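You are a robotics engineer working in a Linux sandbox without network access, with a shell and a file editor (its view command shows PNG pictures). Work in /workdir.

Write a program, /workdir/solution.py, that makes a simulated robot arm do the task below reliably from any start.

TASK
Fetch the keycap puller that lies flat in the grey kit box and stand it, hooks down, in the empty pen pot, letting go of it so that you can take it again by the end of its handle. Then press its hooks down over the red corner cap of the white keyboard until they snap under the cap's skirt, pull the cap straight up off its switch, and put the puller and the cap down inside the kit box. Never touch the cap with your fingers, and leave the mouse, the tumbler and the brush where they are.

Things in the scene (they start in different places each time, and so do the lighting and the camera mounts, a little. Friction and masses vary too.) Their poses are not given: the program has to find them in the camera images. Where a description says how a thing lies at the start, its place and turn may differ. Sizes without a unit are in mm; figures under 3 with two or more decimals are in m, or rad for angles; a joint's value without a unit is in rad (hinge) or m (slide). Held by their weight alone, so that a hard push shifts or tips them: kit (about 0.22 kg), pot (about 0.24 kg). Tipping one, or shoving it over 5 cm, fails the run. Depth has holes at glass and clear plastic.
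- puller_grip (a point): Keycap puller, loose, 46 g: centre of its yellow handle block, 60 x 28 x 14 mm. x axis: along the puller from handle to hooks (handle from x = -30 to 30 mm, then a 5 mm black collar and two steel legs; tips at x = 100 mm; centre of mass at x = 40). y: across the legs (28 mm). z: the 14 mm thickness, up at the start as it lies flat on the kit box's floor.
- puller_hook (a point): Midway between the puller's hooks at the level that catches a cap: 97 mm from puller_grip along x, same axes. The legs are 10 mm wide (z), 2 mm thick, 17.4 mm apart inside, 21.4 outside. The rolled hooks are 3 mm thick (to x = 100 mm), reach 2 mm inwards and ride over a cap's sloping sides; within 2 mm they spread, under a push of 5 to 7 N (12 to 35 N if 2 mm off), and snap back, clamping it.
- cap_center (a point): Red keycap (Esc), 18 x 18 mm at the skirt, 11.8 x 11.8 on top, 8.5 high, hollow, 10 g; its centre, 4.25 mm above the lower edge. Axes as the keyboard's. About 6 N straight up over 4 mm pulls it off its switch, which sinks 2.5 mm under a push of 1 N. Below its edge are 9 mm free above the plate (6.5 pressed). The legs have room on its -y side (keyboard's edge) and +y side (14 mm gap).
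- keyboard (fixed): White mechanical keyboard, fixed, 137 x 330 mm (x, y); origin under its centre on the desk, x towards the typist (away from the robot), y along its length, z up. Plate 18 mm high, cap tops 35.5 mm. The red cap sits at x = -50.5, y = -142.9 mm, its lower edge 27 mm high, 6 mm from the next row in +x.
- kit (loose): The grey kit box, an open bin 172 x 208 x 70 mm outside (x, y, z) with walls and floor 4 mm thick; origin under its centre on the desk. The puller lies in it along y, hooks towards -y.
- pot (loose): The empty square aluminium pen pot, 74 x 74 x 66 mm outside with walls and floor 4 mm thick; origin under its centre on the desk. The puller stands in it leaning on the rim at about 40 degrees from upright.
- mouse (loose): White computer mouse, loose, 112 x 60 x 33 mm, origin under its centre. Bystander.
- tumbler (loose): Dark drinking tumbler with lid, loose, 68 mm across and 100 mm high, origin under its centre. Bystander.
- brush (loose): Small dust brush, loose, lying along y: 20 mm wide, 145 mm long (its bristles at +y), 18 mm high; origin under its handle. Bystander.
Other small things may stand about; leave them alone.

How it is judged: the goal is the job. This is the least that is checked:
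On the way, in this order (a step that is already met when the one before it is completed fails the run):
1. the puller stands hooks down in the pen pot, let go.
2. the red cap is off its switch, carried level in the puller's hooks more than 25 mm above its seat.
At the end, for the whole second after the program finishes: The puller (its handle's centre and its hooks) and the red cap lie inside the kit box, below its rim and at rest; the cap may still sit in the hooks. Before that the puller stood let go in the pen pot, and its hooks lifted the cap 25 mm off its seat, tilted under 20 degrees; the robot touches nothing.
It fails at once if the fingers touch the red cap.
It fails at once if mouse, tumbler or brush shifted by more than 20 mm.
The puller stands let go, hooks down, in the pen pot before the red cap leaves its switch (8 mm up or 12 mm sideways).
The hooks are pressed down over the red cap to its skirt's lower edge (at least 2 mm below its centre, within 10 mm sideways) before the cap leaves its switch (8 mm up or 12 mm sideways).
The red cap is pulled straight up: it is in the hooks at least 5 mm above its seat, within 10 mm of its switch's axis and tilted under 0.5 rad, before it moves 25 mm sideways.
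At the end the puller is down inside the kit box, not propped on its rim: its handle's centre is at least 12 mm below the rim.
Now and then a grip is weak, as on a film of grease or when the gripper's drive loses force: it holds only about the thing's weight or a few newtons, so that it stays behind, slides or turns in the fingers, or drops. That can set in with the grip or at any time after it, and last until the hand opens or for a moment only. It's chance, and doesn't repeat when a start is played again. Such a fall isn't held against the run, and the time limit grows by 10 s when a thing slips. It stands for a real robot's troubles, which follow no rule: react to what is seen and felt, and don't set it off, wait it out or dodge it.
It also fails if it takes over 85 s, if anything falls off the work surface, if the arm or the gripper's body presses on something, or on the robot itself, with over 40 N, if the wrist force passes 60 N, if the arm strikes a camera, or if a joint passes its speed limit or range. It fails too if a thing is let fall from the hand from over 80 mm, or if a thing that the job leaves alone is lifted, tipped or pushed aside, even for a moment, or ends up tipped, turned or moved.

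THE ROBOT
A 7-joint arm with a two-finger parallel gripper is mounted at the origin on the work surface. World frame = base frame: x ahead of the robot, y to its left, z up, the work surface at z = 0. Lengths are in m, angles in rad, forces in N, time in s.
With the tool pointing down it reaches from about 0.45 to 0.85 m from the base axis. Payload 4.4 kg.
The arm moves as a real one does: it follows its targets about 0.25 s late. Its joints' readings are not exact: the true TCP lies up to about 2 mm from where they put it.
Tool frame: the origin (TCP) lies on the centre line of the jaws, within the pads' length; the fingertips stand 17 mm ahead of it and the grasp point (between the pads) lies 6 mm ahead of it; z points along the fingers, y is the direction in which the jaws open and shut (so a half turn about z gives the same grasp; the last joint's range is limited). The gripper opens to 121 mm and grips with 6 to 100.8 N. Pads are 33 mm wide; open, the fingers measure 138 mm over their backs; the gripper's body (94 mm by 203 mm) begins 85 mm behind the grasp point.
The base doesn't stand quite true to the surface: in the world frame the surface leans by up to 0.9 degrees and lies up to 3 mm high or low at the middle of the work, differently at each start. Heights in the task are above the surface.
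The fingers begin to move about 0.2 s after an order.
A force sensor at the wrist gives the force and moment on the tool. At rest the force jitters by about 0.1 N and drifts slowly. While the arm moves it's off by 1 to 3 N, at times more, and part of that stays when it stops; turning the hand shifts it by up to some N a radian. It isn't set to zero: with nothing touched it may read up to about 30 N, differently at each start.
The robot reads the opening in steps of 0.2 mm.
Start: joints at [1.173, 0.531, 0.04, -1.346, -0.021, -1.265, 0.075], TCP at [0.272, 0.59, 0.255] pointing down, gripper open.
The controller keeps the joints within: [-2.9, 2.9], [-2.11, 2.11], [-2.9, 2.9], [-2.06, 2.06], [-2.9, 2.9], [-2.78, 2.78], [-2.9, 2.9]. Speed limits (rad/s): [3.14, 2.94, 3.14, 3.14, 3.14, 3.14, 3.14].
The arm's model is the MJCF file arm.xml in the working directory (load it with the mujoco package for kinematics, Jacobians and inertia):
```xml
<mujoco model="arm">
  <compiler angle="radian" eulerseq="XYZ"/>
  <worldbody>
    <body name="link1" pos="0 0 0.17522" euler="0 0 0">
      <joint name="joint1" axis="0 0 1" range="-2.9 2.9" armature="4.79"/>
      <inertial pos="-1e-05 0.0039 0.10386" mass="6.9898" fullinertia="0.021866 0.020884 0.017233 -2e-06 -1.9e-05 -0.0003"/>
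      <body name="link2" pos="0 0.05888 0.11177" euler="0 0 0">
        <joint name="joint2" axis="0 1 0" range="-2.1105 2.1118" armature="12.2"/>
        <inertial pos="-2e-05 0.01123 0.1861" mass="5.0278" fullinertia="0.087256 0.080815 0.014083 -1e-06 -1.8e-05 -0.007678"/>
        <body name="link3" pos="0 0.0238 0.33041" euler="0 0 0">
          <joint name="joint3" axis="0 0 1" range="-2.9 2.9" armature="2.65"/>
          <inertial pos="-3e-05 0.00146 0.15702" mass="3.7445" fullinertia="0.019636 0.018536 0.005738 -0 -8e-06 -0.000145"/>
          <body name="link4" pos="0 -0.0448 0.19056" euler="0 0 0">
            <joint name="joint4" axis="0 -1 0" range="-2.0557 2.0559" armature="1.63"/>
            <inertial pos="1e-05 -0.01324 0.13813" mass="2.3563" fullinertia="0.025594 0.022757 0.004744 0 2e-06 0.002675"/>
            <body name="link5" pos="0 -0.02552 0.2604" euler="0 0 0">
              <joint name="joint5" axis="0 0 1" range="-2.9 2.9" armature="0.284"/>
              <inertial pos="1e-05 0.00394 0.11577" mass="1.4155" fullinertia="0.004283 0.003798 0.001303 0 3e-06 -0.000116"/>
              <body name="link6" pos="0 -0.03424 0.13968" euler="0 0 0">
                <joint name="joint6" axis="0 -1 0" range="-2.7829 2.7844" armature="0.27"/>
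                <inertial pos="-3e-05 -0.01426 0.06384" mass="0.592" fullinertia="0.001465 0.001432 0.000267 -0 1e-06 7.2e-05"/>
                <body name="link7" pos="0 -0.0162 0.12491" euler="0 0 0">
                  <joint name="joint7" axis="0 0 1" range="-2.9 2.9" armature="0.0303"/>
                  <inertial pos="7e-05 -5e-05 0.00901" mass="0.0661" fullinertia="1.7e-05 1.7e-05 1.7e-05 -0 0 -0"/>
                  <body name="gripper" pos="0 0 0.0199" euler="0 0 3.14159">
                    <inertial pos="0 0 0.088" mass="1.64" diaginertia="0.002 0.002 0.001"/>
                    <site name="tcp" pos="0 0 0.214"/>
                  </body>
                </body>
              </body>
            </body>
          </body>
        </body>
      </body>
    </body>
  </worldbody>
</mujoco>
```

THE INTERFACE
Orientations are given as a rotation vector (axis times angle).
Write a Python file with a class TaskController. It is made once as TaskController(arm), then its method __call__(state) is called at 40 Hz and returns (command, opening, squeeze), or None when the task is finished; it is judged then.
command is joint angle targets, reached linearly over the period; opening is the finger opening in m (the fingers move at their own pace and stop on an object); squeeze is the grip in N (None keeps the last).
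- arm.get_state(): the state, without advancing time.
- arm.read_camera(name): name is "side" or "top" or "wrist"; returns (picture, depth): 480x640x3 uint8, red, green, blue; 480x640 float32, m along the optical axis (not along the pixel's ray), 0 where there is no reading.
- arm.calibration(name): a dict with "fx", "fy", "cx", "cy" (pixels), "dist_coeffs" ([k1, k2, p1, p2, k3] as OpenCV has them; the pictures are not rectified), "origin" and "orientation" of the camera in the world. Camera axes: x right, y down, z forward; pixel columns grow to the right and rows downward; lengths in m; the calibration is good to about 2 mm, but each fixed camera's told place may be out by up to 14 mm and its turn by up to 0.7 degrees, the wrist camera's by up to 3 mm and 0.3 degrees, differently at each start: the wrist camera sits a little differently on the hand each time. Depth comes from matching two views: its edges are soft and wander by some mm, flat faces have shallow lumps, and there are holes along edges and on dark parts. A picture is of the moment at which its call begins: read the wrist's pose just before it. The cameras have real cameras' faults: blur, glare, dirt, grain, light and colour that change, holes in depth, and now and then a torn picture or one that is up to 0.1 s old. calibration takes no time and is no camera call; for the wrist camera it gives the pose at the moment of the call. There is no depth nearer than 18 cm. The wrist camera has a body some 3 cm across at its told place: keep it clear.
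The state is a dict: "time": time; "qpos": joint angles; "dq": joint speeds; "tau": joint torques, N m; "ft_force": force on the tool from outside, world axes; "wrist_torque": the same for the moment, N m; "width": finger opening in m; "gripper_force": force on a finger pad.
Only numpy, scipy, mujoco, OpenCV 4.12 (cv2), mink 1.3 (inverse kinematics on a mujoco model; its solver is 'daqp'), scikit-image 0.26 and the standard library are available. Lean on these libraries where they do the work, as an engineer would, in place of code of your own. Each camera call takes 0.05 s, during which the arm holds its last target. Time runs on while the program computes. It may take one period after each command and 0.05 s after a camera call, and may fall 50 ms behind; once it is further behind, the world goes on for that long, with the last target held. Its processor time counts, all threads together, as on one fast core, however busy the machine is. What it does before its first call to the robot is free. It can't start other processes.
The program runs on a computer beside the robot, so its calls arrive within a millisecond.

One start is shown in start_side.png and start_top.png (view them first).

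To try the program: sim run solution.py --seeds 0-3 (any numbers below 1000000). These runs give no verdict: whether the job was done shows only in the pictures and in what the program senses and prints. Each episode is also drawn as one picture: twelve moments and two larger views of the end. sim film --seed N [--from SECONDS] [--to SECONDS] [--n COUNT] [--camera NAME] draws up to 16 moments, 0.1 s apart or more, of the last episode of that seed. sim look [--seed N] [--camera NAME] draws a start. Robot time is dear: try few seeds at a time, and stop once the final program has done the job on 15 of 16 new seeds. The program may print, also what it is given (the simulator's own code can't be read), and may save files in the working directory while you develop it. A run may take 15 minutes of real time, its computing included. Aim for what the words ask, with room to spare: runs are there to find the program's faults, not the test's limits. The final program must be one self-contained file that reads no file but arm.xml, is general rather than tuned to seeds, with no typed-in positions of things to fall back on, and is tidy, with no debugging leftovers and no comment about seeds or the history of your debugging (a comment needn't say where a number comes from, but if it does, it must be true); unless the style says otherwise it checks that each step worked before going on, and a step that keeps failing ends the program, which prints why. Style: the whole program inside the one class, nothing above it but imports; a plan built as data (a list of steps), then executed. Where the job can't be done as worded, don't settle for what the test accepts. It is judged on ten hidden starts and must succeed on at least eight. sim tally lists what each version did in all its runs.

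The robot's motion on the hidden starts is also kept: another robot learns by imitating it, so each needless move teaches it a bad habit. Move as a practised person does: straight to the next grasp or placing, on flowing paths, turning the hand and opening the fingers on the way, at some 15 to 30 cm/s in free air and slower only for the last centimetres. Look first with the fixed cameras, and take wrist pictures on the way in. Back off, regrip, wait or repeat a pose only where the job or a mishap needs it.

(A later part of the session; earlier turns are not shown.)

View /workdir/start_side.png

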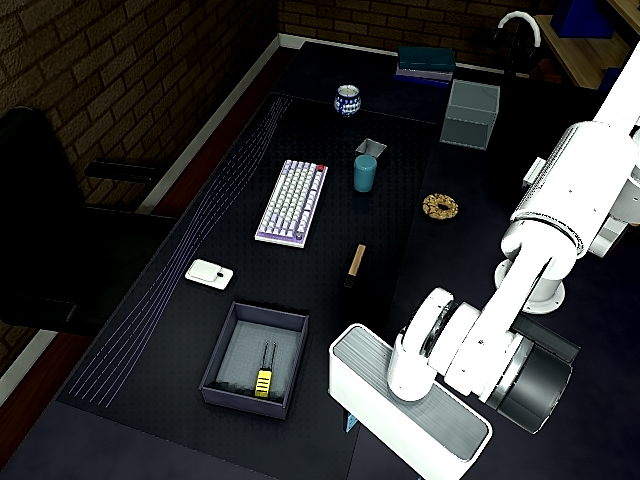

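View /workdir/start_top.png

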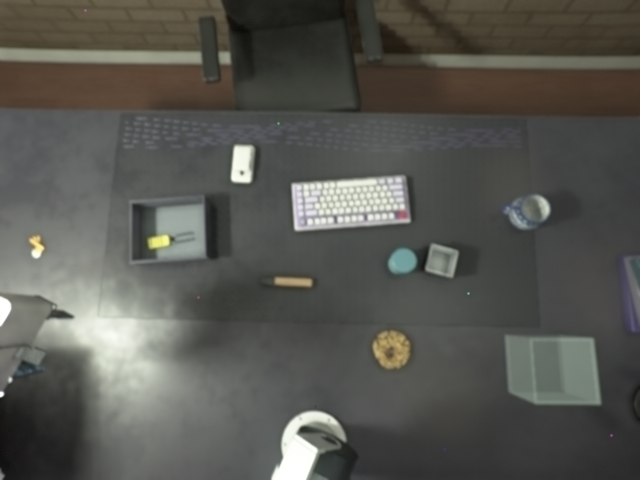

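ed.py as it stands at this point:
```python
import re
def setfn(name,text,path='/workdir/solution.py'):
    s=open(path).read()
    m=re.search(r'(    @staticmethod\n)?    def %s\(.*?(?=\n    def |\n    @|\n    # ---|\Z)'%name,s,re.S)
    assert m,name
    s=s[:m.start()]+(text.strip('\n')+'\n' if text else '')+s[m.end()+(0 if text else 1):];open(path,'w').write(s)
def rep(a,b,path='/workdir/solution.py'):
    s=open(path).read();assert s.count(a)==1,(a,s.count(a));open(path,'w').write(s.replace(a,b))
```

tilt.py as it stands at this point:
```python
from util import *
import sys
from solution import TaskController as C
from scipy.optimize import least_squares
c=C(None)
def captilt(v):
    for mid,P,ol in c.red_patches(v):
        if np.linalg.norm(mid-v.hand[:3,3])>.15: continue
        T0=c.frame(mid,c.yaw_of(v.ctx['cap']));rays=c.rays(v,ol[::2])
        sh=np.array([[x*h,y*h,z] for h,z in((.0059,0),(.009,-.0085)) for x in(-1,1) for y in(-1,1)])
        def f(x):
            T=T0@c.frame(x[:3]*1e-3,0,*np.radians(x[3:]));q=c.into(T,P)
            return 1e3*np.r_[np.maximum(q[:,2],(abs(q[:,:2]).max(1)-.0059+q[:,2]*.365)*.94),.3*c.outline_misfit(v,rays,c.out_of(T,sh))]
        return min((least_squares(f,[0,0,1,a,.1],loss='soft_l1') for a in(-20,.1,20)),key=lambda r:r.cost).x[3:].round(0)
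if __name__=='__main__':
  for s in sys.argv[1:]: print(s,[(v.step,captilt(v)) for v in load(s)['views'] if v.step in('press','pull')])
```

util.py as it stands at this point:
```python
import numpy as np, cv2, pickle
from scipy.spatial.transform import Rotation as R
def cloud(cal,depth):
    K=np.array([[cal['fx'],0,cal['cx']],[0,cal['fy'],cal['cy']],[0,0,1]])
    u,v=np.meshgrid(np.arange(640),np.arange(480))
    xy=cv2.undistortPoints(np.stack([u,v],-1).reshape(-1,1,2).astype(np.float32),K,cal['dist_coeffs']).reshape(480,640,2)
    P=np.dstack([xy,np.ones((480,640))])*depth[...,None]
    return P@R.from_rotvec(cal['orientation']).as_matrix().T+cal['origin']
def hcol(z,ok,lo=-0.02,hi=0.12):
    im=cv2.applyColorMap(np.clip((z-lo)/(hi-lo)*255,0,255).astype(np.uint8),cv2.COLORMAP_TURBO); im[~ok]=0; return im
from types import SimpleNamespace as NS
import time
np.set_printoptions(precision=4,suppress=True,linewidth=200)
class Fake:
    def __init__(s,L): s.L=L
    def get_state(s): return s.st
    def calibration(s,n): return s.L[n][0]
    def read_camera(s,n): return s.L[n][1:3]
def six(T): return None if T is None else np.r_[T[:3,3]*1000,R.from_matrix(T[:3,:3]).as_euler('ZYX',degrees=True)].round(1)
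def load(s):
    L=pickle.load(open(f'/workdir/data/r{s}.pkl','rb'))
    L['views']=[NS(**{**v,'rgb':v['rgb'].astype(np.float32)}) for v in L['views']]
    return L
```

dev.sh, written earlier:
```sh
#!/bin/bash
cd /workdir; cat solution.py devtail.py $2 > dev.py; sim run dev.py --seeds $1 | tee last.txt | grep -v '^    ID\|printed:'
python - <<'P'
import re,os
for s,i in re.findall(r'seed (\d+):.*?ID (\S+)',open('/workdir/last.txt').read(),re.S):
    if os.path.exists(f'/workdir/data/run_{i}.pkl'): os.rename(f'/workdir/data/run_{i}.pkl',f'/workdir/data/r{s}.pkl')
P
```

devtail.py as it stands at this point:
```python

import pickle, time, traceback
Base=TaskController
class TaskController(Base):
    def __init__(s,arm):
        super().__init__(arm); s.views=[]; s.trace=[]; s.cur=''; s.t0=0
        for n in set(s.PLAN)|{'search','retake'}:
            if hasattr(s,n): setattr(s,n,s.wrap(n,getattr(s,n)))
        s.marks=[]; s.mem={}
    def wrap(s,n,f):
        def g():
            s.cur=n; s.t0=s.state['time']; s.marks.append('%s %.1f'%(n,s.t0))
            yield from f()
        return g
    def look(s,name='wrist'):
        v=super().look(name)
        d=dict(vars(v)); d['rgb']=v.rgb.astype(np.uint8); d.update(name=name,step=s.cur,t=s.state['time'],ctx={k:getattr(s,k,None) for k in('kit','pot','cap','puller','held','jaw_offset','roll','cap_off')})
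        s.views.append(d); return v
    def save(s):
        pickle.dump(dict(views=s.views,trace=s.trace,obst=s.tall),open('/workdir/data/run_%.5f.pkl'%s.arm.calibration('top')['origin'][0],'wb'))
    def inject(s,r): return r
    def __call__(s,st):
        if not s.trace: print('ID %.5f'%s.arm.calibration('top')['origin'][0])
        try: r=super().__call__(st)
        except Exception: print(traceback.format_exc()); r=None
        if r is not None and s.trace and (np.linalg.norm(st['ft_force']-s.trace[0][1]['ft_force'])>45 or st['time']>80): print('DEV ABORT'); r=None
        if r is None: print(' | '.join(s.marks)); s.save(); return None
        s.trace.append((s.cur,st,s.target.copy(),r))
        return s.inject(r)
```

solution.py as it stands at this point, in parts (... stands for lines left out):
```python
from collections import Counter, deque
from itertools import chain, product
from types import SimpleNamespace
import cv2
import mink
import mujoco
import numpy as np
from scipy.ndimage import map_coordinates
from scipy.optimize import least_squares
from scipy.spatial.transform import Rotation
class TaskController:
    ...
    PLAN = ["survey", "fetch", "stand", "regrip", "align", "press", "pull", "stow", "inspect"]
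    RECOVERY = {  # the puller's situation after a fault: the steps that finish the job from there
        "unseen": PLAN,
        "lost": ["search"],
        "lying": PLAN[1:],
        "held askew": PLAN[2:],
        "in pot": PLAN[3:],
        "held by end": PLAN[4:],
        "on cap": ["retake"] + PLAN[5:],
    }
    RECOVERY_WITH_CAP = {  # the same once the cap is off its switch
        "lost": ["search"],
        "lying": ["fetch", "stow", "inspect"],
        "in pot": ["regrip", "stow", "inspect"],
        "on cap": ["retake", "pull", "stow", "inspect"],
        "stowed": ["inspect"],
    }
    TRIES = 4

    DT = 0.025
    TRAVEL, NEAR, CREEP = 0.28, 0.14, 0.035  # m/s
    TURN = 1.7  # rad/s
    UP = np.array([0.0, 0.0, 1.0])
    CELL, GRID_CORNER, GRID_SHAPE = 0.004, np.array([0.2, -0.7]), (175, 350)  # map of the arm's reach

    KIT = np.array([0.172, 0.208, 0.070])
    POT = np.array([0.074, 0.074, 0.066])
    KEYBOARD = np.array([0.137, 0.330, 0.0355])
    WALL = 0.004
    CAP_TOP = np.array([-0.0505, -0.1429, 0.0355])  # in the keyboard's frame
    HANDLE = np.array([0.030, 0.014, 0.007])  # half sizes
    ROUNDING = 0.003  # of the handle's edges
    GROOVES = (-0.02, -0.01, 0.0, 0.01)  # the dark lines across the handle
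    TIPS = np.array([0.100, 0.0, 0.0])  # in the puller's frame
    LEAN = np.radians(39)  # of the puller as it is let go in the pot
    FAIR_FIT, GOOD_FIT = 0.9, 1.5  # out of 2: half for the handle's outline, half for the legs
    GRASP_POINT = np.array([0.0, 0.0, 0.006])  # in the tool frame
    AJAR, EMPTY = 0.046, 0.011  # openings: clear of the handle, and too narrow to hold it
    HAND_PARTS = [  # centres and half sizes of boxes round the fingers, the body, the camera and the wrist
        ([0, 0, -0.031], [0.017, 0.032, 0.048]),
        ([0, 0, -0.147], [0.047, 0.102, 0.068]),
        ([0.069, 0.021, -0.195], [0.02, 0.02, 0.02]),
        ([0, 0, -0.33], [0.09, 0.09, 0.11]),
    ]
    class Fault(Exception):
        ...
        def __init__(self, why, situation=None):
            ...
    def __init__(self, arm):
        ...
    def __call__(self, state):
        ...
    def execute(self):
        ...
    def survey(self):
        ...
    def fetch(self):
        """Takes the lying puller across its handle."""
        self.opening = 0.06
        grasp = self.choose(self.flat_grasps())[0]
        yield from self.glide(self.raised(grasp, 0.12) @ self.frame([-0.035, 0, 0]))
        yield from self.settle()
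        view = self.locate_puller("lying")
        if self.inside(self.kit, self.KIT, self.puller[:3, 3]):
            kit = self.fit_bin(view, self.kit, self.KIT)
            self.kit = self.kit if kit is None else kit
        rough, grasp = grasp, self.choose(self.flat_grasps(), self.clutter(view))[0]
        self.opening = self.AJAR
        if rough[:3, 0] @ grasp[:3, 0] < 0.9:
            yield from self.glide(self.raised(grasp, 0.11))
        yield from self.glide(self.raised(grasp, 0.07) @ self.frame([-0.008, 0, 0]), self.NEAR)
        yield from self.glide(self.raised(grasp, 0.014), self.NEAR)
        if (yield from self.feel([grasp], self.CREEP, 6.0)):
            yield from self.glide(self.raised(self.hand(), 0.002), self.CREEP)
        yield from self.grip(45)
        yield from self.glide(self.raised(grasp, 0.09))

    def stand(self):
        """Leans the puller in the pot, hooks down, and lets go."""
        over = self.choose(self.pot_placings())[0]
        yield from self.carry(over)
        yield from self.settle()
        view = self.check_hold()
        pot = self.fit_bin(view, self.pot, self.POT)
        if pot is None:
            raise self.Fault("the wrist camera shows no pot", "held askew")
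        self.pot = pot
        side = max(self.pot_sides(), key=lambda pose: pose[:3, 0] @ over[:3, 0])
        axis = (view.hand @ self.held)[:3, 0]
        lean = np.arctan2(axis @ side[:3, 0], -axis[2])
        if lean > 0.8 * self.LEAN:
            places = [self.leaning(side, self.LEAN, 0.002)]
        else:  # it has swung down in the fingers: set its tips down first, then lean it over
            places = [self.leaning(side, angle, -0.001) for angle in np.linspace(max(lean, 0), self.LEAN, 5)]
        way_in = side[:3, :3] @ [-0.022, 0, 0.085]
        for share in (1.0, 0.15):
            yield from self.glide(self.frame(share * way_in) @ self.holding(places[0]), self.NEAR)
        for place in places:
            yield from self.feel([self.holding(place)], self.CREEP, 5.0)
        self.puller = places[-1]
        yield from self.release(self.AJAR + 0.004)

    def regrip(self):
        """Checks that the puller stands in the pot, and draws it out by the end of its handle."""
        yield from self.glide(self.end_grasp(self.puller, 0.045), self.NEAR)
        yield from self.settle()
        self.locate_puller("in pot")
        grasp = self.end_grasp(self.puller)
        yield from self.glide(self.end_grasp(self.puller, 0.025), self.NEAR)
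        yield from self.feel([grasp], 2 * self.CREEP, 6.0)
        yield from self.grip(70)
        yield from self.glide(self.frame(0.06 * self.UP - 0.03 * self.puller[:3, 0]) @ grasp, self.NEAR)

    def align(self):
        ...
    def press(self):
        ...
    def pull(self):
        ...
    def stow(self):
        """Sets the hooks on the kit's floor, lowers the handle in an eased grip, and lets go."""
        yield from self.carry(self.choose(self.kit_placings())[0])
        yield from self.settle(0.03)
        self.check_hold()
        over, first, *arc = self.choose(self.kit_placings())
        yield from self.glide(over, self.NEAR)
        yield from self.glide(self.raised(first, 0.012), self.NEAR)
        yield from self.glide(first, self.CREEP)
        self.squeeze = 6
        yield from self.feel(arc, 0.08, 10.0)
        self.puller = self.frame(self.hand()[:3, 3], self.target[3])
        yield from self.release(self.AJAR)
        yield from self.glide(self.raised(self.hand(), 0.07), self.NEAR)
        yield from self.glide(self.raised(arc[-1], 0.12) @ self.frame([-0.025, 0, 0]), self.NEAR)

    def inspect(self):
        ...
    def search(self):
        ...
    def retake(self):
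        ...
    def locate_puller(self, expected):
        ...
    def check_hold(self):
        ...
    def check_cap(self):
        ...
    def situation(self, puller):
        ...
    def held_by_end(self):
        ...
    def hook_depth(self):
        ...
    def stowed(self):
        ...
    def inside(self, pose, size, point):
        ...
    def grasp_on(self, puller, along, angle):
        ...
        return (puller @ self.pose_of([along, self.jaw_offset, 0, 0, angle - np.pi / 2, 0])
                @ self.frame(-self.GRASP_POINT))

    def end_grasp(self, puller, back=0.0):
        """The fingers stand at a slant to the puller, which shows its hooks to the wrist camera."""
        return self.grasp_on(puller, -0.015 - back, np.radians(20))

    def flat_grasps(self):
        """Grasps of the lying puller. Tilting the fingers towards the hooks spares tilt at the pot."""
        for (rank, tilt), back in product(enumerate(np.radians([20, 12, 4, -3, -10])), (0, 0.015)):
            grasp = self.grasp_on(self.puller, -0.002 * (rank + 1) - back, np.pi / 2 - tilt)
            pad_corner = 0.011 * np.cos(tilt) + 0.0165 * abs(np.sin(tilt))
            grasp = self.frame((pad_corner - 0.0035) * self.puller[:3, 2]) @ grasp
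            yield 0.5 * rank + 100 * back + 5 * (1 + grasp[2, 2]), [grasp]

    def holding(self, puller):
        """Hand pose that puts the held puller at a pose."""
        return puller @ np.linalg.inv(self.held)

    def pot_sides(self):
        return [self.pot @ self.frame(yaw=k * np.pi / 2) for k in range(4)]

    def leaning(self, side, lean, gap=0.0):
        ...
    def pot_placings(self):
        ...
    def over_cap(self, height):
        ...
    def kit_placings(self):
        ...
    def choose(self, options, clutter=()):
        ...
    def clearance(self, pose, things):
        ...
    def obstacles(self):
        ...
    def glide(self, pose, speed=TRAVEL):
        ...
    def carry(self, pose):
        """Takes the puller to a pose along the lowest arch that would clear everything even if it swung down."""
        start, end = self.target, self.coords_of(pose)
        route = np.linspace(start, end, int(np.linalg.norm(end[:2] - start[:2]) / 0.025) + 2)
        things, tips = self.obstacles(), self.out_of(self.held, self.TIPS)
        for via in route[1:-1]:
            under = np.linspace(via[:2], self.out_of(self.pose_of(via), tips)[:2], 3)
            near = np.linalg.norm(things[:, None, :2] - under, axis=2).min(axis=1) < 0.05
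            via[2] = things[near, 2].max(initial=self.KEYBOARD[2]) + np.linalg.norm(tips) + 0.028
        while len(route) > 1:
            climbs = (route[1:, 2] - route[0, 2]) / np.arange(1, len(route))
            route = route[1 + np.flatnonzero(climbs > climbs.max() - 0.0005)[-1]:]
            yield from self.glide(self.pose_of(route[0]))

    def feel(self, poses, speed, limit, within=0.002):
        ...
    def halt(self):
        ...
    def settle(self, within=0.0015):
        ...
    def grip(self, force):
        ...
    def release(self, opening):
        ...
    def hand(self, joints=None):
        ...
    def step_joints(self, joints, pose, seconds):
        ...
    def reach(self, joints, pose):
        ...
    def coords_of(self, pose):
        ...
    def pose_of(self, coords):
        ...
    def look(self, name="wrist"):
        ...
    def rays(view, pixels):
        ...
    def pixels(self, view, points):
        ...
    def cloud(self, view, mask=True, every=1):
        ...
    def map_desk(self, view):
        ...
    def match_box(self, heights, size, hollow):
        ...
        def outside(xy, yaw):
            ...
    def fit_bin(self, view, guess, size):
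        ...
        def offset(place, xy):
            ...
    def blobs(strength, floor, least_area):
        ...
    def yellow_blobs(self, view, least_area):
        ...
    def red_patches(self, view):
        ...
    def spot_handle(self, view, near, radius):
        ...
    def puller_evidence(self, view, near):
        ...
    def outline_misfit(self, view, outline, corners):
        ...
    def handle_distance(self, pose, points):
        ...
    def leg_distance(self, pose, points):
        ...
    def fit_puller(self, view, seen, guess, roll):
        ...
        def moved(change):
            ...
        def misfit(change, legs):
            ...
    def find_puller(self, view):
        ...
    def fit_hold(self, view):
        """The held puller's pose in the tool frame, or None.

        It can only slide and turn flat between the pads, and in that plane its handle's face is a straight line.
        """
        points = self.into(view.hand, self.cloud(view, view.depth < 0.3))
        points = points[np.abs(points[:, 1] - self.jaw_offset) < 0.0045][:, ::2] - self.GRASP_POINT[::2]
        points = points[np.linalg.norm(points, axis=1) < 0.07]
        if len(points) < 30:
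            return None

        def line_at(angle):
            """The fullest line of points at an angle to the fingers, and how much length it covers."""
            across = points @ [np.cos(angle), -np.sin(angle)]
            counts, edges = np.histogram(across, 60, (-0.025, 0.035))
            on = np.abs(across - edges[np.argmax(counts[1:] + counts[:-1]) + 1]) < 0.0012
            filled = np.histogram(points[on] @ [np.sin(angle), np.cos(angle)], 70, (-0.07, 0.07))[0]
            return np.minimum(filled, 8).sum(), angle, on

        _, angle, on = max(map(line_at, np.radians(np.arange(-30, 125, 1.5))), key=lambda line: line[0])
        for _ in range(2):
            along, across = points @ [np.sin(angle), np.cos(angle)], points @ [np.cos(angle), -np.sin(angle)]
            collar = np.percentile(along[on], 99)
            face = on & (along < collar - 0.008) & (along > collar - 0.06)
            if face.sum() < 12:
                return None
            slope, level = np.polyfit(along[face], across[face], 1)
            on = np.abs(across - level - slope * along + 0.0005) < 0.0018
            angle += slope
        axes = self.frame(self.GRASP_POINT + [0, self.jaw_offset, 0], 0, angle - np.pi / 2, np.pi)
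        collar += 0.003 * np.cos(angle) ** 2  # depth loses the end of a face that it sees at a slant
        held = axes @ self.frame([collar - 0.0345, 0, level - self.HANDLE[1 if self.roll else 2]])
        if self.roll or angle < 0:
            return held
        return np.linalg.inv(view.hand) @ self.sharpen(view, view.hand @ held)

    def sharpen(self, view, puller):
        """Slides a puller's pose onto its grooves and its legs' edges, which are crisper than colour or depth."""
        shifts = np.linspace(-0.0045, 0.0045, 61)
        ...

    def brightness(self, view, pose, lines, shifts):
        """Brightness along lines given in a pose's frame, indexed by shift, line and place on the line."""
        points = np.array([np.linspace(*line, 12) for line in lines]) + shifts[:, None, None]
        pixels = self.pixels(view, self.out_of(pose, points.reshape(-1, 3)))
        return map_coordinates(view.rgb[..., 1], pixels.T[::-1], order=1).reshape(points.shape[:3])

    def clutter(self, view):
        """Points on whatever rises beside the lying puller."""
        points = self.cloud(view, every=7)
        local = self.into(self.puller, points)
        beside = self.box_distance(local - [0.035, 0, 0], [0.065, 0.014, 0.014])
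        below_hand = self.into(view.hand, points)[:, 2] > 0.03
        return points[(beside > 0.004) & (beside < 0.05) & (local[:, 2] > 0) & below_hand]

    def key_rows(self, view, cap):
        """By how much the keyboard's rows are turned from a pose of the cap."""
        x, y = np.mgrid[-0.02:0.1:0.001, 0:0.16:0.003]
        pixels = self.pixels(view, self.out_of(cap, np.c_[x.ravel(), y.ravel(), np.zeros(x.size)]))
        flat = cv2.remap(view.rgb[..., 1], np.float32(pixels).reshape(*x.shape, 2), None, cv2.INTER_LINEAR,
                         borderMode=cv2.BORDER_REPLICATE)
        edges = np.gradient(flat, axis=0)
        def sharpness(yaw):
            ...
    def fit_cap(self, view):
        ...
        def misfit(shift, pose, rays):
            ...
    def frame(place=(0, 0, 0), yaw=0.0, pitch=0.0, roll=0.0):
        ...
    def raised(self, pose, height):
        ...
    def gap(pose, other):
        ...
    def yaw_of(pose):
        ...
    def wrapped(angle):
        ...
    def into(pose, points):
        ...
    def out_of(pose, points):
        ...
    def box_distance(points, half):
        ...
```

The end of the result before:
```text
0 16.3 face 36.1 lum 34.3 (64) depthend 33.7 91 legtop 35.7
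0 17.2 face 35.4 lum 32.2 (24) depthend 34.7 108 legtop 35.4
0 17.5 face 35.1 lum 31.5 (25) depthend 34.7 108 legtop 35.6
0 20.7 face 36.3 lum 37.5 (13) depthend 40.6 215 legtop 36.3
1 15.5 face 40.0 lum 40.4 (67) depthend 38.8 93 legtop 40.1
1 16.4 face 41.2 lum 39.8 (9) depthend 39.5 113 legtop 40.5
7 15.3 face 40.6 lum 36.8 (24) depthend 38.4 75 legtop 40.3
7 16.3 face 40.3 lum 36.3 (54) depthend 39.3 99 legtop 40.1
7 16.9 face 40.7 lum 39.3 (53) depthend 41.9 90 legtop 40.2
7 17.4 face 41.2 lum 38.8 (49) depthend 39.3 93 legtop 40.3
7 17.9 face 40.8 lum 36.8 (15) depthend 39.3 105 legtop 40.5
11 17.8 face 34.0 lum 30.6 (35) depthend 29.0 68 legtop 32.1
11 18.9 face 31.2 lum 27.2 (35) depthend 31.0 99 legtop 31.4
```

```bash
cd /workdir; export OPENBLAS_NUM_THREADS=1; python - <<'E'
from ed import *
rep('''        points = self.into(view.hand, self.cloud(view, view.depth < 0.3))
        points = points[np.abs(points[:, 1] - self.jaw_offset) < 0.0045][:, ::2] - self.GRASP_POINT[::2]
''','''        cloud = self.into(view.hand, self.cloud(view, view.depth < 0.315))
        points = cloud[np.abs(cloud[:, 1] - self.jaw_offset) < 0.0045][:, ::2] - self.GRASP_POINT[::2]
''')
rep('''            return held
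        return np.linalg''','''            return held
        x, y, z = self.into(held, cloud).T
        legs = (x > 0.055) & (x < 0.085) & (np.abs(np.abs(y) - 0.0095) < 0.004) & (np.abs(z) < 0.01)
        if legs.sum() > 30:  # the legs' upper edges fix the angle better than the short handle does
            held = held @ self.frame(pitch=(0.005 - np.percentile(z[legs], 82)) / 0.07)
        return np.linalg''')
E
python fits.py 0 1 7 11 | grep -v free | cut -c1-80; ./dev.sh 2-6
```

```text
0 stand 8.3 [[0.2, -0.4]] tips [88.   0.5 48.6] ang 71.8 (was [91.5  0.  53. ]) 
0 stand 10.1 [[1.5, -0.6]] tips [88.2  0.6 49.2] ang 71.5 (was [91.5  0.  53. ])
0 hook 16.3 [[0.9, -0.5]] tips [ 35.7   0.5 116.7] ang 18.6 (was [ 39.4   0.  11
0 hook 17.2 [[0.9, -0.4]] tips [ 35.4   0.4 116.7] ang 18.4 (was [ 39.4   0.  11
0 hook 17.5 [[0.8, -0.4]] tips [ 35.8   0.5 116.7] ang 18.6 (was [ 39.4   0.  11
0 hook 20.7 [[1.0, -0.2]] tips [ 35.5   0.2 116.7] ang 18.4 (was [ 39.4   0.  11
0 pull 22.5 [[0.6, -0.3]] tips [ 35.4   0.3 116.8] ang 18.4 (was [ 39.4   0.  11
0 stow 25.3 [[0.3, -0.5]] tips [ 35.5   0.5 116.7] ang 18.5 (was [ 39.4   0.  11
0 stow 28.6 [[0.8, -0.5]] tips [103.6   0.5  56.8] ang 63.7 (was [ 39.4   0.  11
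1 stand 7.9 [[-0.6, 0.1]] tips [92.3 -0.1 53.9] ang 69.8 (was [91.8  0.  52.8]) 
1 align 15.5 [[-0.5, 1.2]] tips [ 39.6  -1.3 114.9] ang 19.9 (was [ 39.7  -0.1 1
1 align 16.4 [[-0.2, 0.1]] tips [ 40.   -1.3 114.8] ang 20.1 (was [ 41.1  -1.1 1
1 press 18.2 [[-0.1, 0.2]] tips [ 40.1  -1.5 115. ] ang 20.2 (was [ 39.8  -1.3 1
1 pull 19.1 [[-0.5, 0.0]] tips [ 40.   -1.5 114.9] ang 20.1 (was [ 41.5  -1.4 11
1 stow 21.6 [[-1.2, -0.1]] tips [ 40.   -1.4 114.2] ang 20.3 (was [ 40.8  -1.4 1
7 stand 7.7 [[-0.0, 1.1]] tips [109.1  -1.1   9.5] ang 92.9 (was [108.2   0.    
7 align 15.3 [[0.1, -0.6]] tips [ 40.3  -0.5 118.6] ang 19.5 (was [ 39.3  -1.1 1
7 align 16.3 [[-0.5, 0.1]] tips [ 40.2  -0.6 118. ] ang 19.6 (was [ 41.3  -0.5 1
7 align 16.9 [[-0.5, 1.0]] tips [ 40.3  -0.5 118. ] ang 19.6 (was [ 46.3   0.4 1
7 align 17.4 [[-0.8, 0.5]] tips [ 40.1  -0.6 117.9] ang 19.5 (was [ 44.1  -0.1 1
7 align 17.9 [[-0.6, -0.1]] tips [ 40.3  -0.5 118. ] ang 19.6 (was [ 40.3  -0.6 
7 press 19.8 [[-0.6, 0.4]] tips [ 40.5  -0.4 118. ] ang 19.8 (was [ 43.5  -0.  1
7 pull 20.7 [[-0.8, 0.5]] tips [ 40.2  -0.7 117.9] ang 19.5 (was [ 41.   -0.3 11
7 stow 22.9 [[0.1, 1.0]] tips [ 40.3  -0.4 118.8] ang 19.6 (was [ 48.1   0.6 111
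11 stand 9.9 [[-0.1, 1.0]] tips [91.5 -1.  53.1] ang 70.2 (was [91.6  0.  52.9])
11 align 17.8 [[-0.5, -1.7]] tips [ 31.    1.5 120.5] ang 15.5 (was [ 39.4  -0.2
11 align 18.9 [[-1.0, 0.0]] tips [ 31.5   1.5 120.4] ang 15.8 (was [ 32.1   1.5 
11 press 20.8 [[-0.7, 0.1]] tips [ 31.5   1.5 120.6] ang 15.8 (was [ 31.6   1.6 
11 pull 21.7 [[0.1, 0.2]] tips [ 31.6   1.4 120.8] ang 15.9 (was [ 31.2   1.5 12
11 stow 24.3 [[1.0, -0.2]] tips [ 31.8   1.7 121.6] ang 15.8 (was [ 31.7   1.4 1
seed 2: ran (27.44 s, 0.29 s of it while the program computed)
  peaks (forces smoothed over 0.04 s; joint_speed as a share of its limit): {'wrist_N': 5.2, 'joint_speed': 0.48}
    Done: the puller and the cap lie in the kit box.
    survey 0.0 | fetch 0.3 | stand 4.4 | regrip 10.1 | align 13.8 | press 16.2 | pull 17.9 | stow 19.2 | inspect 25.5
seed 3: ran (28.13 s, 0.26 s of it while the program computed)
  peaks (forces smoothed over 0.04 s; joint_speed as a share of its limit): {'wrist_N': 5.2, 'joint_speed': 0.66}
    Done: the puller and the cap lie in the kit box.
    survey 0.0 | fetch 0.3 | stand 5.4 | regrip 10.4 | align 14.0 | press 17.0 | pull 18.7 | stow 20.0 | inspect 26.2
seed 4: ran (27.36 s, 0.26 s of it while the program computed)
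  peaks (forces smoothed over 0.04 s; joint_speed as a share of its limit): {'wrist_N': 5.11, 'joint_speed': 0.54}
    Done: the puller and the cap lie in the kit box.
    survey 0.0 | fetch 0.3 | stand 5.0 | regrip 10.3 | align 13.9 | press 16.2 | pull 17.9 | stow 19.2 | inspect 25.4
seed 5: ran (32.05 s, 0.23 s of it while the program computed)
  peaks (forces smoothed over 0.04 s; joint_speed as a share of its limit): {'wrist_N': 4.83, 'joint_speed': 0.71}
    14.3 s, 'align': the puller has left the fingers; going on with 'search'.
    15.1 s, 'search': the puller is found in pot; going on with 'regrip'.
    Done: the puller and the cap lie in the kit box.
    survey 0.0 | fetch 0.3 | stand 4.9 | regrip 10.4 | align 14.3 | search 14.3 | regrip 15.1 | align 18.4 | press 21.4 | pull 23.1 | stow 24.4 | inspect 30.2
seed 6: ran (27.42 s, 0.2 s of it while the program computed)
  peaks (forces smoothed over 0.04 s; joint_speed as a share of its limit): {'wrist_N': 5.06, 'joint_speed': 0.51}
    Done: the puller and the cap lie in the kit box.
    survey 0.0 | fetch 0.3 | stand 4.8 | regrip 10.4 | align 14.2 | press 16.5 | pull 18.2 | stow 19.5 | inspect 25.6
seed 2 drawn, picture: /workdir/pics/film_16_2.png
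seed 3 drawn, picture: /workdir/pics/film_16_3.png
seed 4 drawn, picture: /workdir/pics/film_16_4.png
seed 5 drawn, picture: /workdir/pics/film_16_5.png
seed 6 drawn, picture: /workdir/pics/film_16_6.png
5 run
```

```bash
cd /workdir; export OPENBLAS_NUM_THREADS=1; cat > verify.py <<'E'
from tilt import *
import glob,os
np.set_printoptions(precision=1)
ims=[]
for s in sys.argv[1:]:
    L=load(s);V={v.step:v for v in L['views'] if v.name=='wrist'};out=[s];row=[]
    def ctl(v): k=C(None);k.__dict__.update({a:x for a,x in v.ctx.items() if x is not None});return k
    if 'regrip' in V: v=V['regrip'];p=c.fit_bin(v,v.ctx['pot'],c.POT);out+=['pot',c.into(v.ctx['pot'],p[:3,3])*1e3]
    if 'pull' in V:
        v=V['pull'];k=ctl(v);K=k.fit_cap(v);h=k.fit_hold(v);out+=['tilt',captilt(v)]
        if K is not None and h is not None: out+=['tips',c.into(K,c.out_of(v.hand@h,c.TIPS))*1e3]
    for n in('fetch','stand','regrip','press','stow'):
        F=np.array([x[1]['ft_force'] for x in L['trace'] if x[0]==n])
        if n=='press' and len(F): out+=['F',abs(F-F[0]).max(0)]
    if 'inspect' in V: v=V['inspect'];p=c.fit_bin(v,v.ctx['kit'],c.KIT);k=ctl(v);k.find_puller(v);out+=['kit',c.into(v.ctx['kit'],p[:3,3])*1e3,'handle',c.into(p,k.puller[:3,3])*1e3]
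    print(*out)
    for n in('regrip','pull','stow'): row.append(V[n].rgb[130:290,240:360,::-1].astype(np.uint8) if n in V else np.zeros((160,120,3),np.uint8))
    f=cv2.imread(max(glob.glob(f'pics/film_*_{s}.png'),key=os.path.getmtime));row.append(cv2.resize(f[700:1000,130:430],(160,160)));row.append(cv2.resize(f[760:1040,660:1150],(280,160)))
    im=cv2.resize(np.hstack(row),None,fx=1.2,fy=1.2);cv2.putText(im,s,(3,15),0,.5,(0,255,0));ims.append(im)
if len(ims)%2: ims.append(ims[0]*0)
cv2.imwrite('pics/v.png',np.vstack([np.hstack(ims[i:i+2]) for i in range(0,len(ims),2)]))
E
python verify.py 2 3 4 5 6
cat > speed.py <<'E'
from util import *
import sys
from solution import TaskController as C
c=C(None);ims=[]
for s in sys.argv[1:]:
    L=load(s)['trace'];t=np.array([x[1]['time'] for x in L]);H=np.array([c.coords_of(c.hand(x[1]['qpos'])) for x in L])
    v=np.linalg.norm(np.gradient(H[:,:3],t,axis=0),axis=1);im=np.full((420,1800,3),255,np.uint8)
    for y in(.1,.2,.3): cv2.line(im,(0,int(410-y*1000)),(1800,int(410-y*1000)),(220,220,220))
    for y,col in((v,(0,0,200)),(H[:,2],(200,0,0)),(np.array([x[1]['width'] for x in L]),(0,150,0))): cv2.polylines(im,[np.c_[t*62,410-y*1000].astype(np.int32)],False,col)
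    for i in range(1,len(L)):
        if L[i][0]!=L[i-1][0]: cv2.putText(im,'|'+L[i][0],(int(t[i]*62),15),0,.5,(0,0,0))
    ims.append(im)
cv2.imwrite('pics/h.png',np.vstack(ims))
E
python speed.py 2 3
```

View /workdir/pics/v.png

View /workdir/pics/h.png

```text
2 pot [-1.2  2.  -1. ] tilt [10. -1.] tips [ -0.2  -1.7 -12. ] F [0.5 1.1 2.6] kit [ 0.8  0.  -0.1] handle [  0.2 -38.1  10.4]
3 pot [ 2.3 -0.   1.8] tilt [ 8. -2.] tips [ -0.7  -1.2 -11. ] F [0.6 1.5 2.8] kit [ 1.3 -0.1 -0.2] handle [-0.7 36.4 11.1]
4 pot [2.6 1.8 0.8] tilt [8. 4.] tips [ -1.2  -1.3 -11.4] F [1.  0.9 2.6] kit [ 0.9 -5.3  1.4] handle [-0.7 41.6 10.4]
5 pot [-2.2  2.1  1.6] tilt [34. -2.] tips [  0.3  -0.9 -10.9] F [0.6 0.7 2.1] kit [-3.1 -5.9  0.9] handle [ 2.6 42.7 11.4]
6 pot [-0.7  1.9  0.3] tilt [7. 1.] tips [  0.2  -0.9 -11.2] F [0.5 0.8 2.5] kit [-0.3 -0.6 -0.2] handle [-1.3 37.6 10.7]
```

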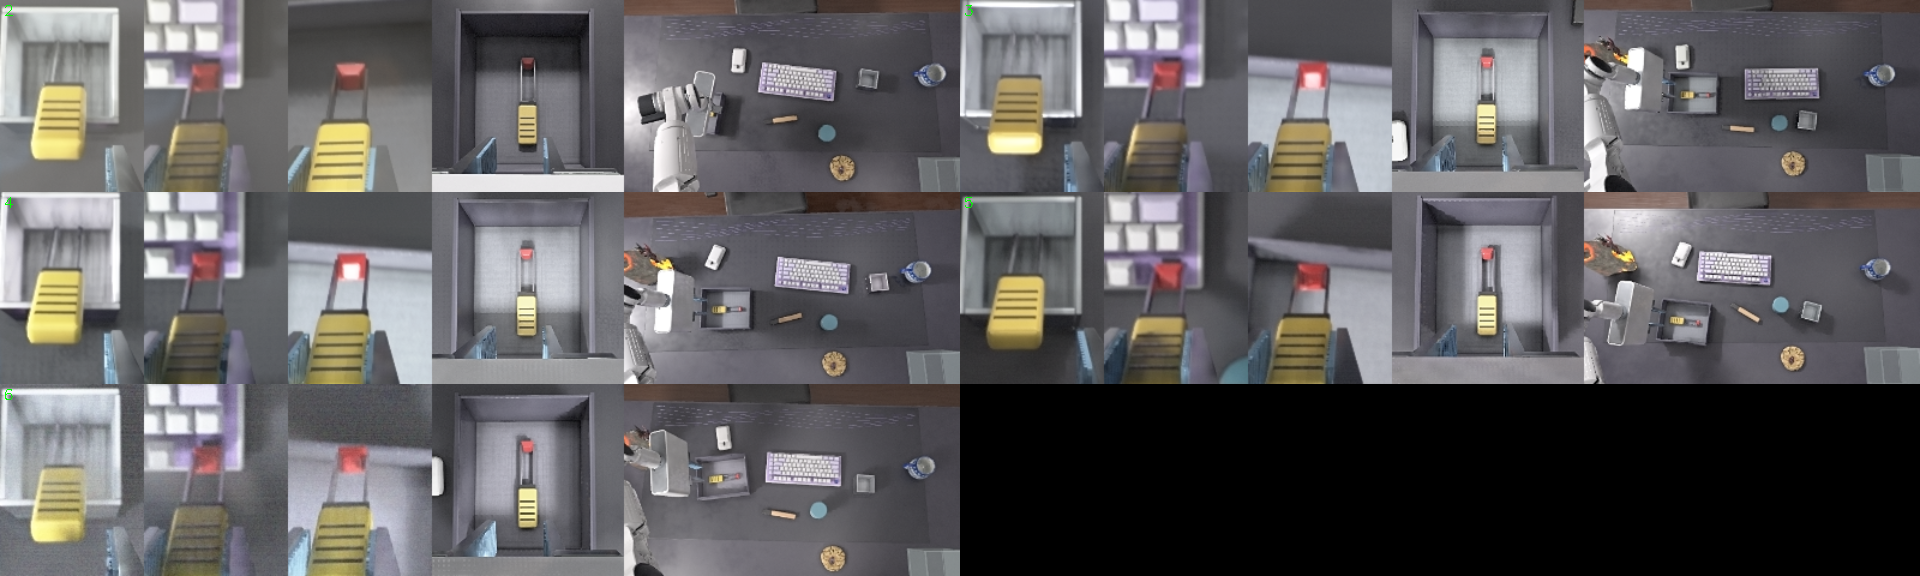

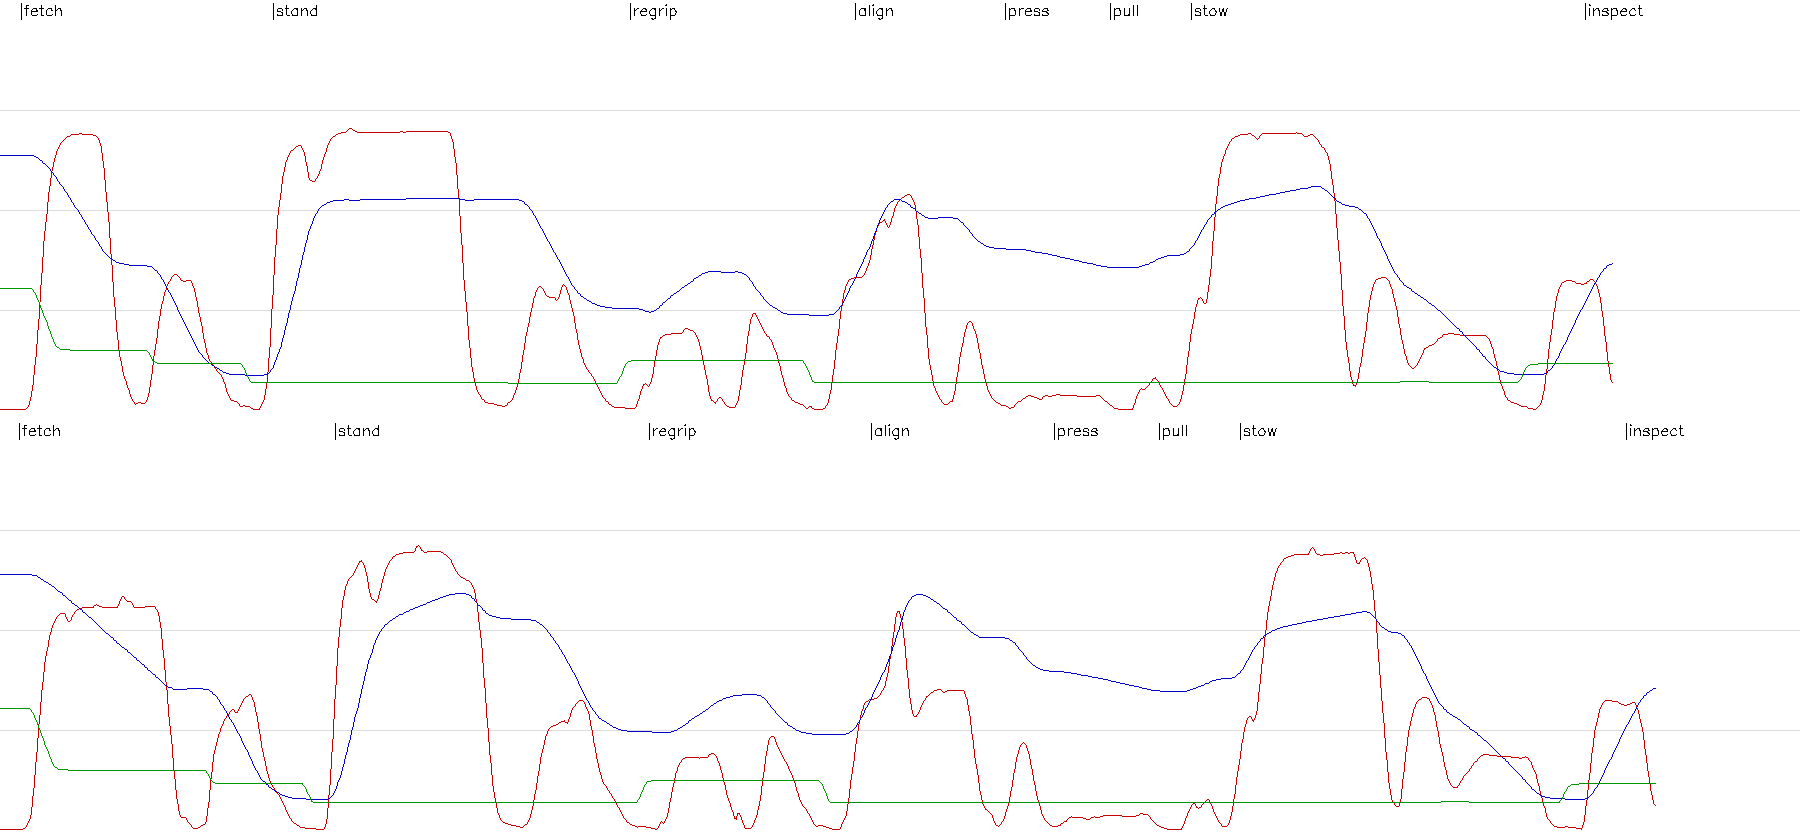

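```bash
cd /workdir; export OPENBLAS_NUM_THREADS=1; cat > prof.py <<'E'
from util import *
import sys
from solution import TaskController as C
c=C(None);cols=[]
for s in sys.argv[1:]:
    L=load(s);V={v.step:v for v in L['views'] if v.name=='wrist'};col=[]
    for n in('press','pull','stow'):
        v=V[n];u=(c.pixels(v,c.out_of(v.hand@v.ctx['held'],c.TIPS))[0]-[20,24]).astype(int)
        col.append(cv2.resize(v.rgb[u[1]:u[1]+40,u[0]:u[0]+40,::-1].astype(np.uint8),(200,200),interpolation=cv2.INTER_CUBIC))
    cols.append(np.vstack(col))
    cl=min((round(c.clearance(c.hand(x[1]['qpos']),L['obst']),3),x[0]) for x in L['trace'][::4])
    F=np.array([x[1]['ft_force'] for x in L['trace'] if x[0]=='press']);print(s,'clear',cl,'Fend',(F[-8:].mean(0)-F[10:20].mean(0)).round(1))
cv2.imwrite('pics/m.png',np.hstack(cols))
E
python prof.py 2 3 4 5 6 7
```

View /workdir/pics/m.png

```text
2 clear (np.float64(0.108), 'press') Fend [-0.2 -0.7  0.8]
3 clear (np.float64(0.005), 'regrip') Fend [ 0.2 -0.5  0.2]
4 clear (np.float64(0.078), 'regrip') Fend [ 0.  -0.4  0.5]
5 clear (np.float64(0.044), 'regrip') Fend [-0.3 -0.2 -0.2]
6 clear (np.float64(0.09), 'regrip') Fend [-0.1 -0.5  0.3]
7 clear (np.float64(0.04), 'regrip') Fend [-0.  -0.9 -0.2]
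```

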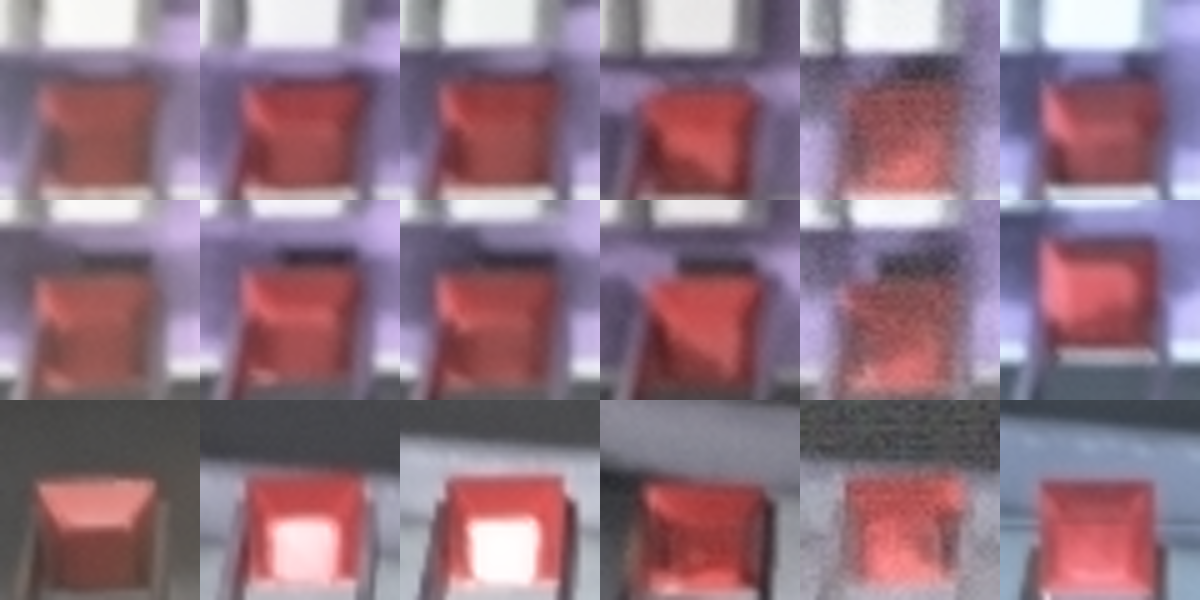

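```bash
cd /workdir; export OPENBLAS_NUM_THREADS=1; python - <<'E'
from ed import *
setfn('choose','''
    def choose(self, options, clutter=np.empty((0, 3))):
        """Of (cost, hand poses) options, the poses that best keep within reach and clear of things."""
        margins = (self.tall, 0.04), (np.vstack([self.rims(), clutter]), 0.012)
        best, least = None, np.inf
        for cost, poses in sorted(options, key=lambda option: option[0]):
            joints = self.joints
            for pose in poses:
                if cost >= least:
                    break
                joints, miss = self.reach(joints, pose)
                cost += 300 * miss + abs(joints[2]) / len(poses)
                cost += sum(5 * max(0.0, 1 - self.clearance(pose, things) / margin) for things, margin in margins)
            if cost < least:
                best, least = poses, cost
        return best
''')
setfn('obstacles','''
    def rims(self):
        """Points along the rims of the kit box and the pot."""
        corners = np.array([[-0.5, -0.5, 1], [0.5, -0.5, 1], [0.5, 0.5, 1], [-0.5, 0.5, 1]])
        rim = np.linspace(corners, np.roll(corners, 1, axis=0), 30).reshape(-1, 3)
        return np.vstack([self.out_of(self.kit, rim * self.KIT), self.out_of(self.pot, rim * self.POT)])
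''')
rep("things, tips = self.obstacles(),","things, tips = np.vstack([self.tall, self.rims()]),")
setfn('flat_grasps','''
    def flat_grasps(self):
        """Grasps of the lying puller. Tilting the fingers towards the hooks spares tilt at the pot."""
        tilts, rolls = np.radians([20, 12, 4, -3, -10]), np.radians([0, 10, -10])
        for (rank, tilt), roll, back in product(enumerate(tilts), rolls, (0, 0.015)):
            rolled = self.puller @ self.frame(roll=roll)
            grasp = self.grasp_on(rolled, -0.002 * (rank + 1) - back, np.pi / 2 - tilt)
            lowest_corner = 0.011 * np.cos(tilt) + 0.0165 * abs(np.sin(tilt)) + self.AJAR / 2 * abs(roll)
            grasp = self.frame((lowest_corner - 0.0035) * self.puller[:3, 2]) @ grasp
            yield 0.5 * rank + 12 * abs(roll) + 100 * back + 5 * (1 + grasp[2, 2]), [grasp]
''')
setfn('clutter','''
    def clutter(self, view):
        """Points on whatever rises beside the lying puller."""
        smooth = cv2.morphologyEx(view.depth, cv2.MORPH_GRADIENT, np.ones((3, 3))) < 0.012
        points = self.cloud(view, smooth, every=7)
        local = self.into(self.puller, points)
        beside = self.box_distance(local - [0.035, 0, 0], [0.065, 0.014, 0.014])
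        beyond_hand = self.into(view.hand, points)[:, 2] > 0.03
        return points[(beside > 0.004) & (beside < 0.15) & (local[:, 2] > 0) & beyond_hand]
''')
rep('''        rough, grasp = grasp, self.choose(self.flat_grasps(), self.clutter(view))[0]
''','''        clutter = self.clutter(view)
        rough, grasp = grasp, self.choose(self.flat_grasps(), clutter)[0]
        if self.clearance(grasp, clutter) < -0.005:
            raise self.Fault("there is no room for the hand where the puller lies")
''')
rep('''self.frame([-0.035, 0, 0]))
        yield from self.settle()''','''self.frame([-0.035, 0, 0]))
        yield from self.settle(0.004)''')
rep('''        yield from self.carry(over)
        yield from self.settle()''','''        yield from self.carry(over)
        yield from self.settle(0.004)''')
rep('''0.045), self.NEAR)
        yield from self.settle()''','''0.045), self.NEAR)
        yield from self.settle(0.003)''')
rep('''        self.pot = pot
''','''        self.tall[:, :2] += (pot - self.pot)[:2, 3]  # the top camera misplaces its neighbours alike
        self.pot = pot
''')
rep('''        yield from self.glide(self.raised(self.hand(), 0.07), self.NEAR)
        yield from self.glide(self.raised(arc[-1], 0.12) @ self.frame([-0.025, 0, 0]), self.NEAR)
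''','''        yield from self.glide(self.raised(self.hand(), 0.07))
        yield from self.glide(self.raised(arc[-1], 0.12) @ self.frame([-0.025, 0, 0]))
''')
rep("0.28, 0.14, 0.035","0.28, 0.16, 0.035")
E
cat > mkinj.py <<'E'
import sys
from util import *
tab={'%.5f'%load(a.split(':')[0])['views'][0].pose[0,3]:(a.split(':')[1],*map(float,a.split(':')[2:])) for a in sys.argv[1:]}
open('inj.py','w').write('''
    TAB=%r
    def inject(s,r):
        step,delay,gap,dur=s.TAB['%%.5f'%%s.views[0]['pose'][0,3]];t=s.state['time']
        if 'on' not in s.mem and s.cur==step and t>=s.t0+delay: s.mem['on']=t; print('INJECT',step,round(t,1))
        if 'on' in s.mem and 'off' not in s.mem:
            if t>s.mem['on']+dur or r[1]>0: s.mem['off']=t
            else: return r[0],gap,r[2]
        return r
'''%tab)
E
python mkinj.py 2:stand:1.4:0.034:0.25 3:pull:0:0.0284:9 4:press:0.8:0.0284:9 6:stow:1.2:0.034:0.25; ./dev.sh 2,3,4,6 inj.py
```

```text
seed 2: ran (14.02 s, 0.32 s of it while the program computed)
  peaks (forces smoothed over 0.04 s; joint_speed as a share of its limit): {'wrist_N': 2.27, 'joint_speed': 0.57}
    4.3 s, 'stand': the puller has left the fingers; going on with 'search'.
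    5.2 s, 'search': the puller is found lying; going on with 'fetch'.
    INJECT stand 9.5
    10.2 s, 'stand': the puller has left the fingers; going on with 'search'.
    11.0 s, 'search': the puller is found lying; going on with 'fetch'.
    Giving up at 'fetch': there is no room for the hand where the puller lies.
    survey 0.0 | fetch 0.3 | stand 4.2 | search 4.3 | fetch 5.2 | stand 8.1 | search 10.2 | fetch 11.0
seed 3: ran (31.25 s, 0.23 s of it while the program computed)
  peaks (forces smoothed over 0.04 s; joint_speed as a share of its limit): {'wrist_N': 5.4, 'joint_speed': 0.71}
    INJECT pull 19.1
    20.0 s, 'pull': the fingers slid up the handle; going on with 'retake'.
    Done: the puller and the cap lie in the kit box.
    survey 0.0 | fetch 0.3 | stand 5.2 | regrip 10.1 | align 14.9 | press 17.4 | pull 19.1 | retake 20.0 | press 21.5 | pull 22.3 | stow 23.6 | inspect 29.3
seed 4: ran (28.25 s, 0.25 s of it while the program computed)
  peaks (forces smoothed over 0.04 s; joint_speed as a share of its limit): {'wrist_N': 5.13, 'joint_speed': 0.55}
    INJECT press 16.9
    17.8 s, 'press': the puller slid up in the fingers; going on with 'retake'.
    Done: the puller and the cap lie in the kit box.
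    survey 0.0 | fetch 0.3 | stand 4.8 | regrip 10.2 | align 13.8 | press 16.1 | retake 17.8 | press 18.4 | pull 19.5 | stow 20.8 | inspect 26.3
seed 6: ran (32.87 s, 0.82 s of it while the program computed)
  peaks (forces smoothed over 0.04 s; joint_speed as a share of its limit): {'wrist_N': 5.22, 'joint_speed': 0.73}
    INJECT stow 19.5
    20.2 s, 'stow': the puller has left the fingers; going on with 'search'.
    22.2 s, 'search': the puller is found lying; going on with 'fetch'.
    Giving up at 'inspect': the cap is not to be seen in the kit box.
    survey 0.0 | fetch 0.3 | stand 4.5 | regrip 9.7 | align 13.1 | press 15.3 | pull 17.0 | stow 18.3 | search 20.2 | fetch 22.2 | stow 26.7 | inspect 30.7
seed 2 drawn, picture: /workdir/pics/film_20_2.png
seed 3 drawn, picture: /workdir/pics/film_20_3.png
seed 4 drawn, picture: /workdir/pics/film_20_4.png
seed 6 drawn, picture: /workdir/pics/film_20_6.png
4 run
```

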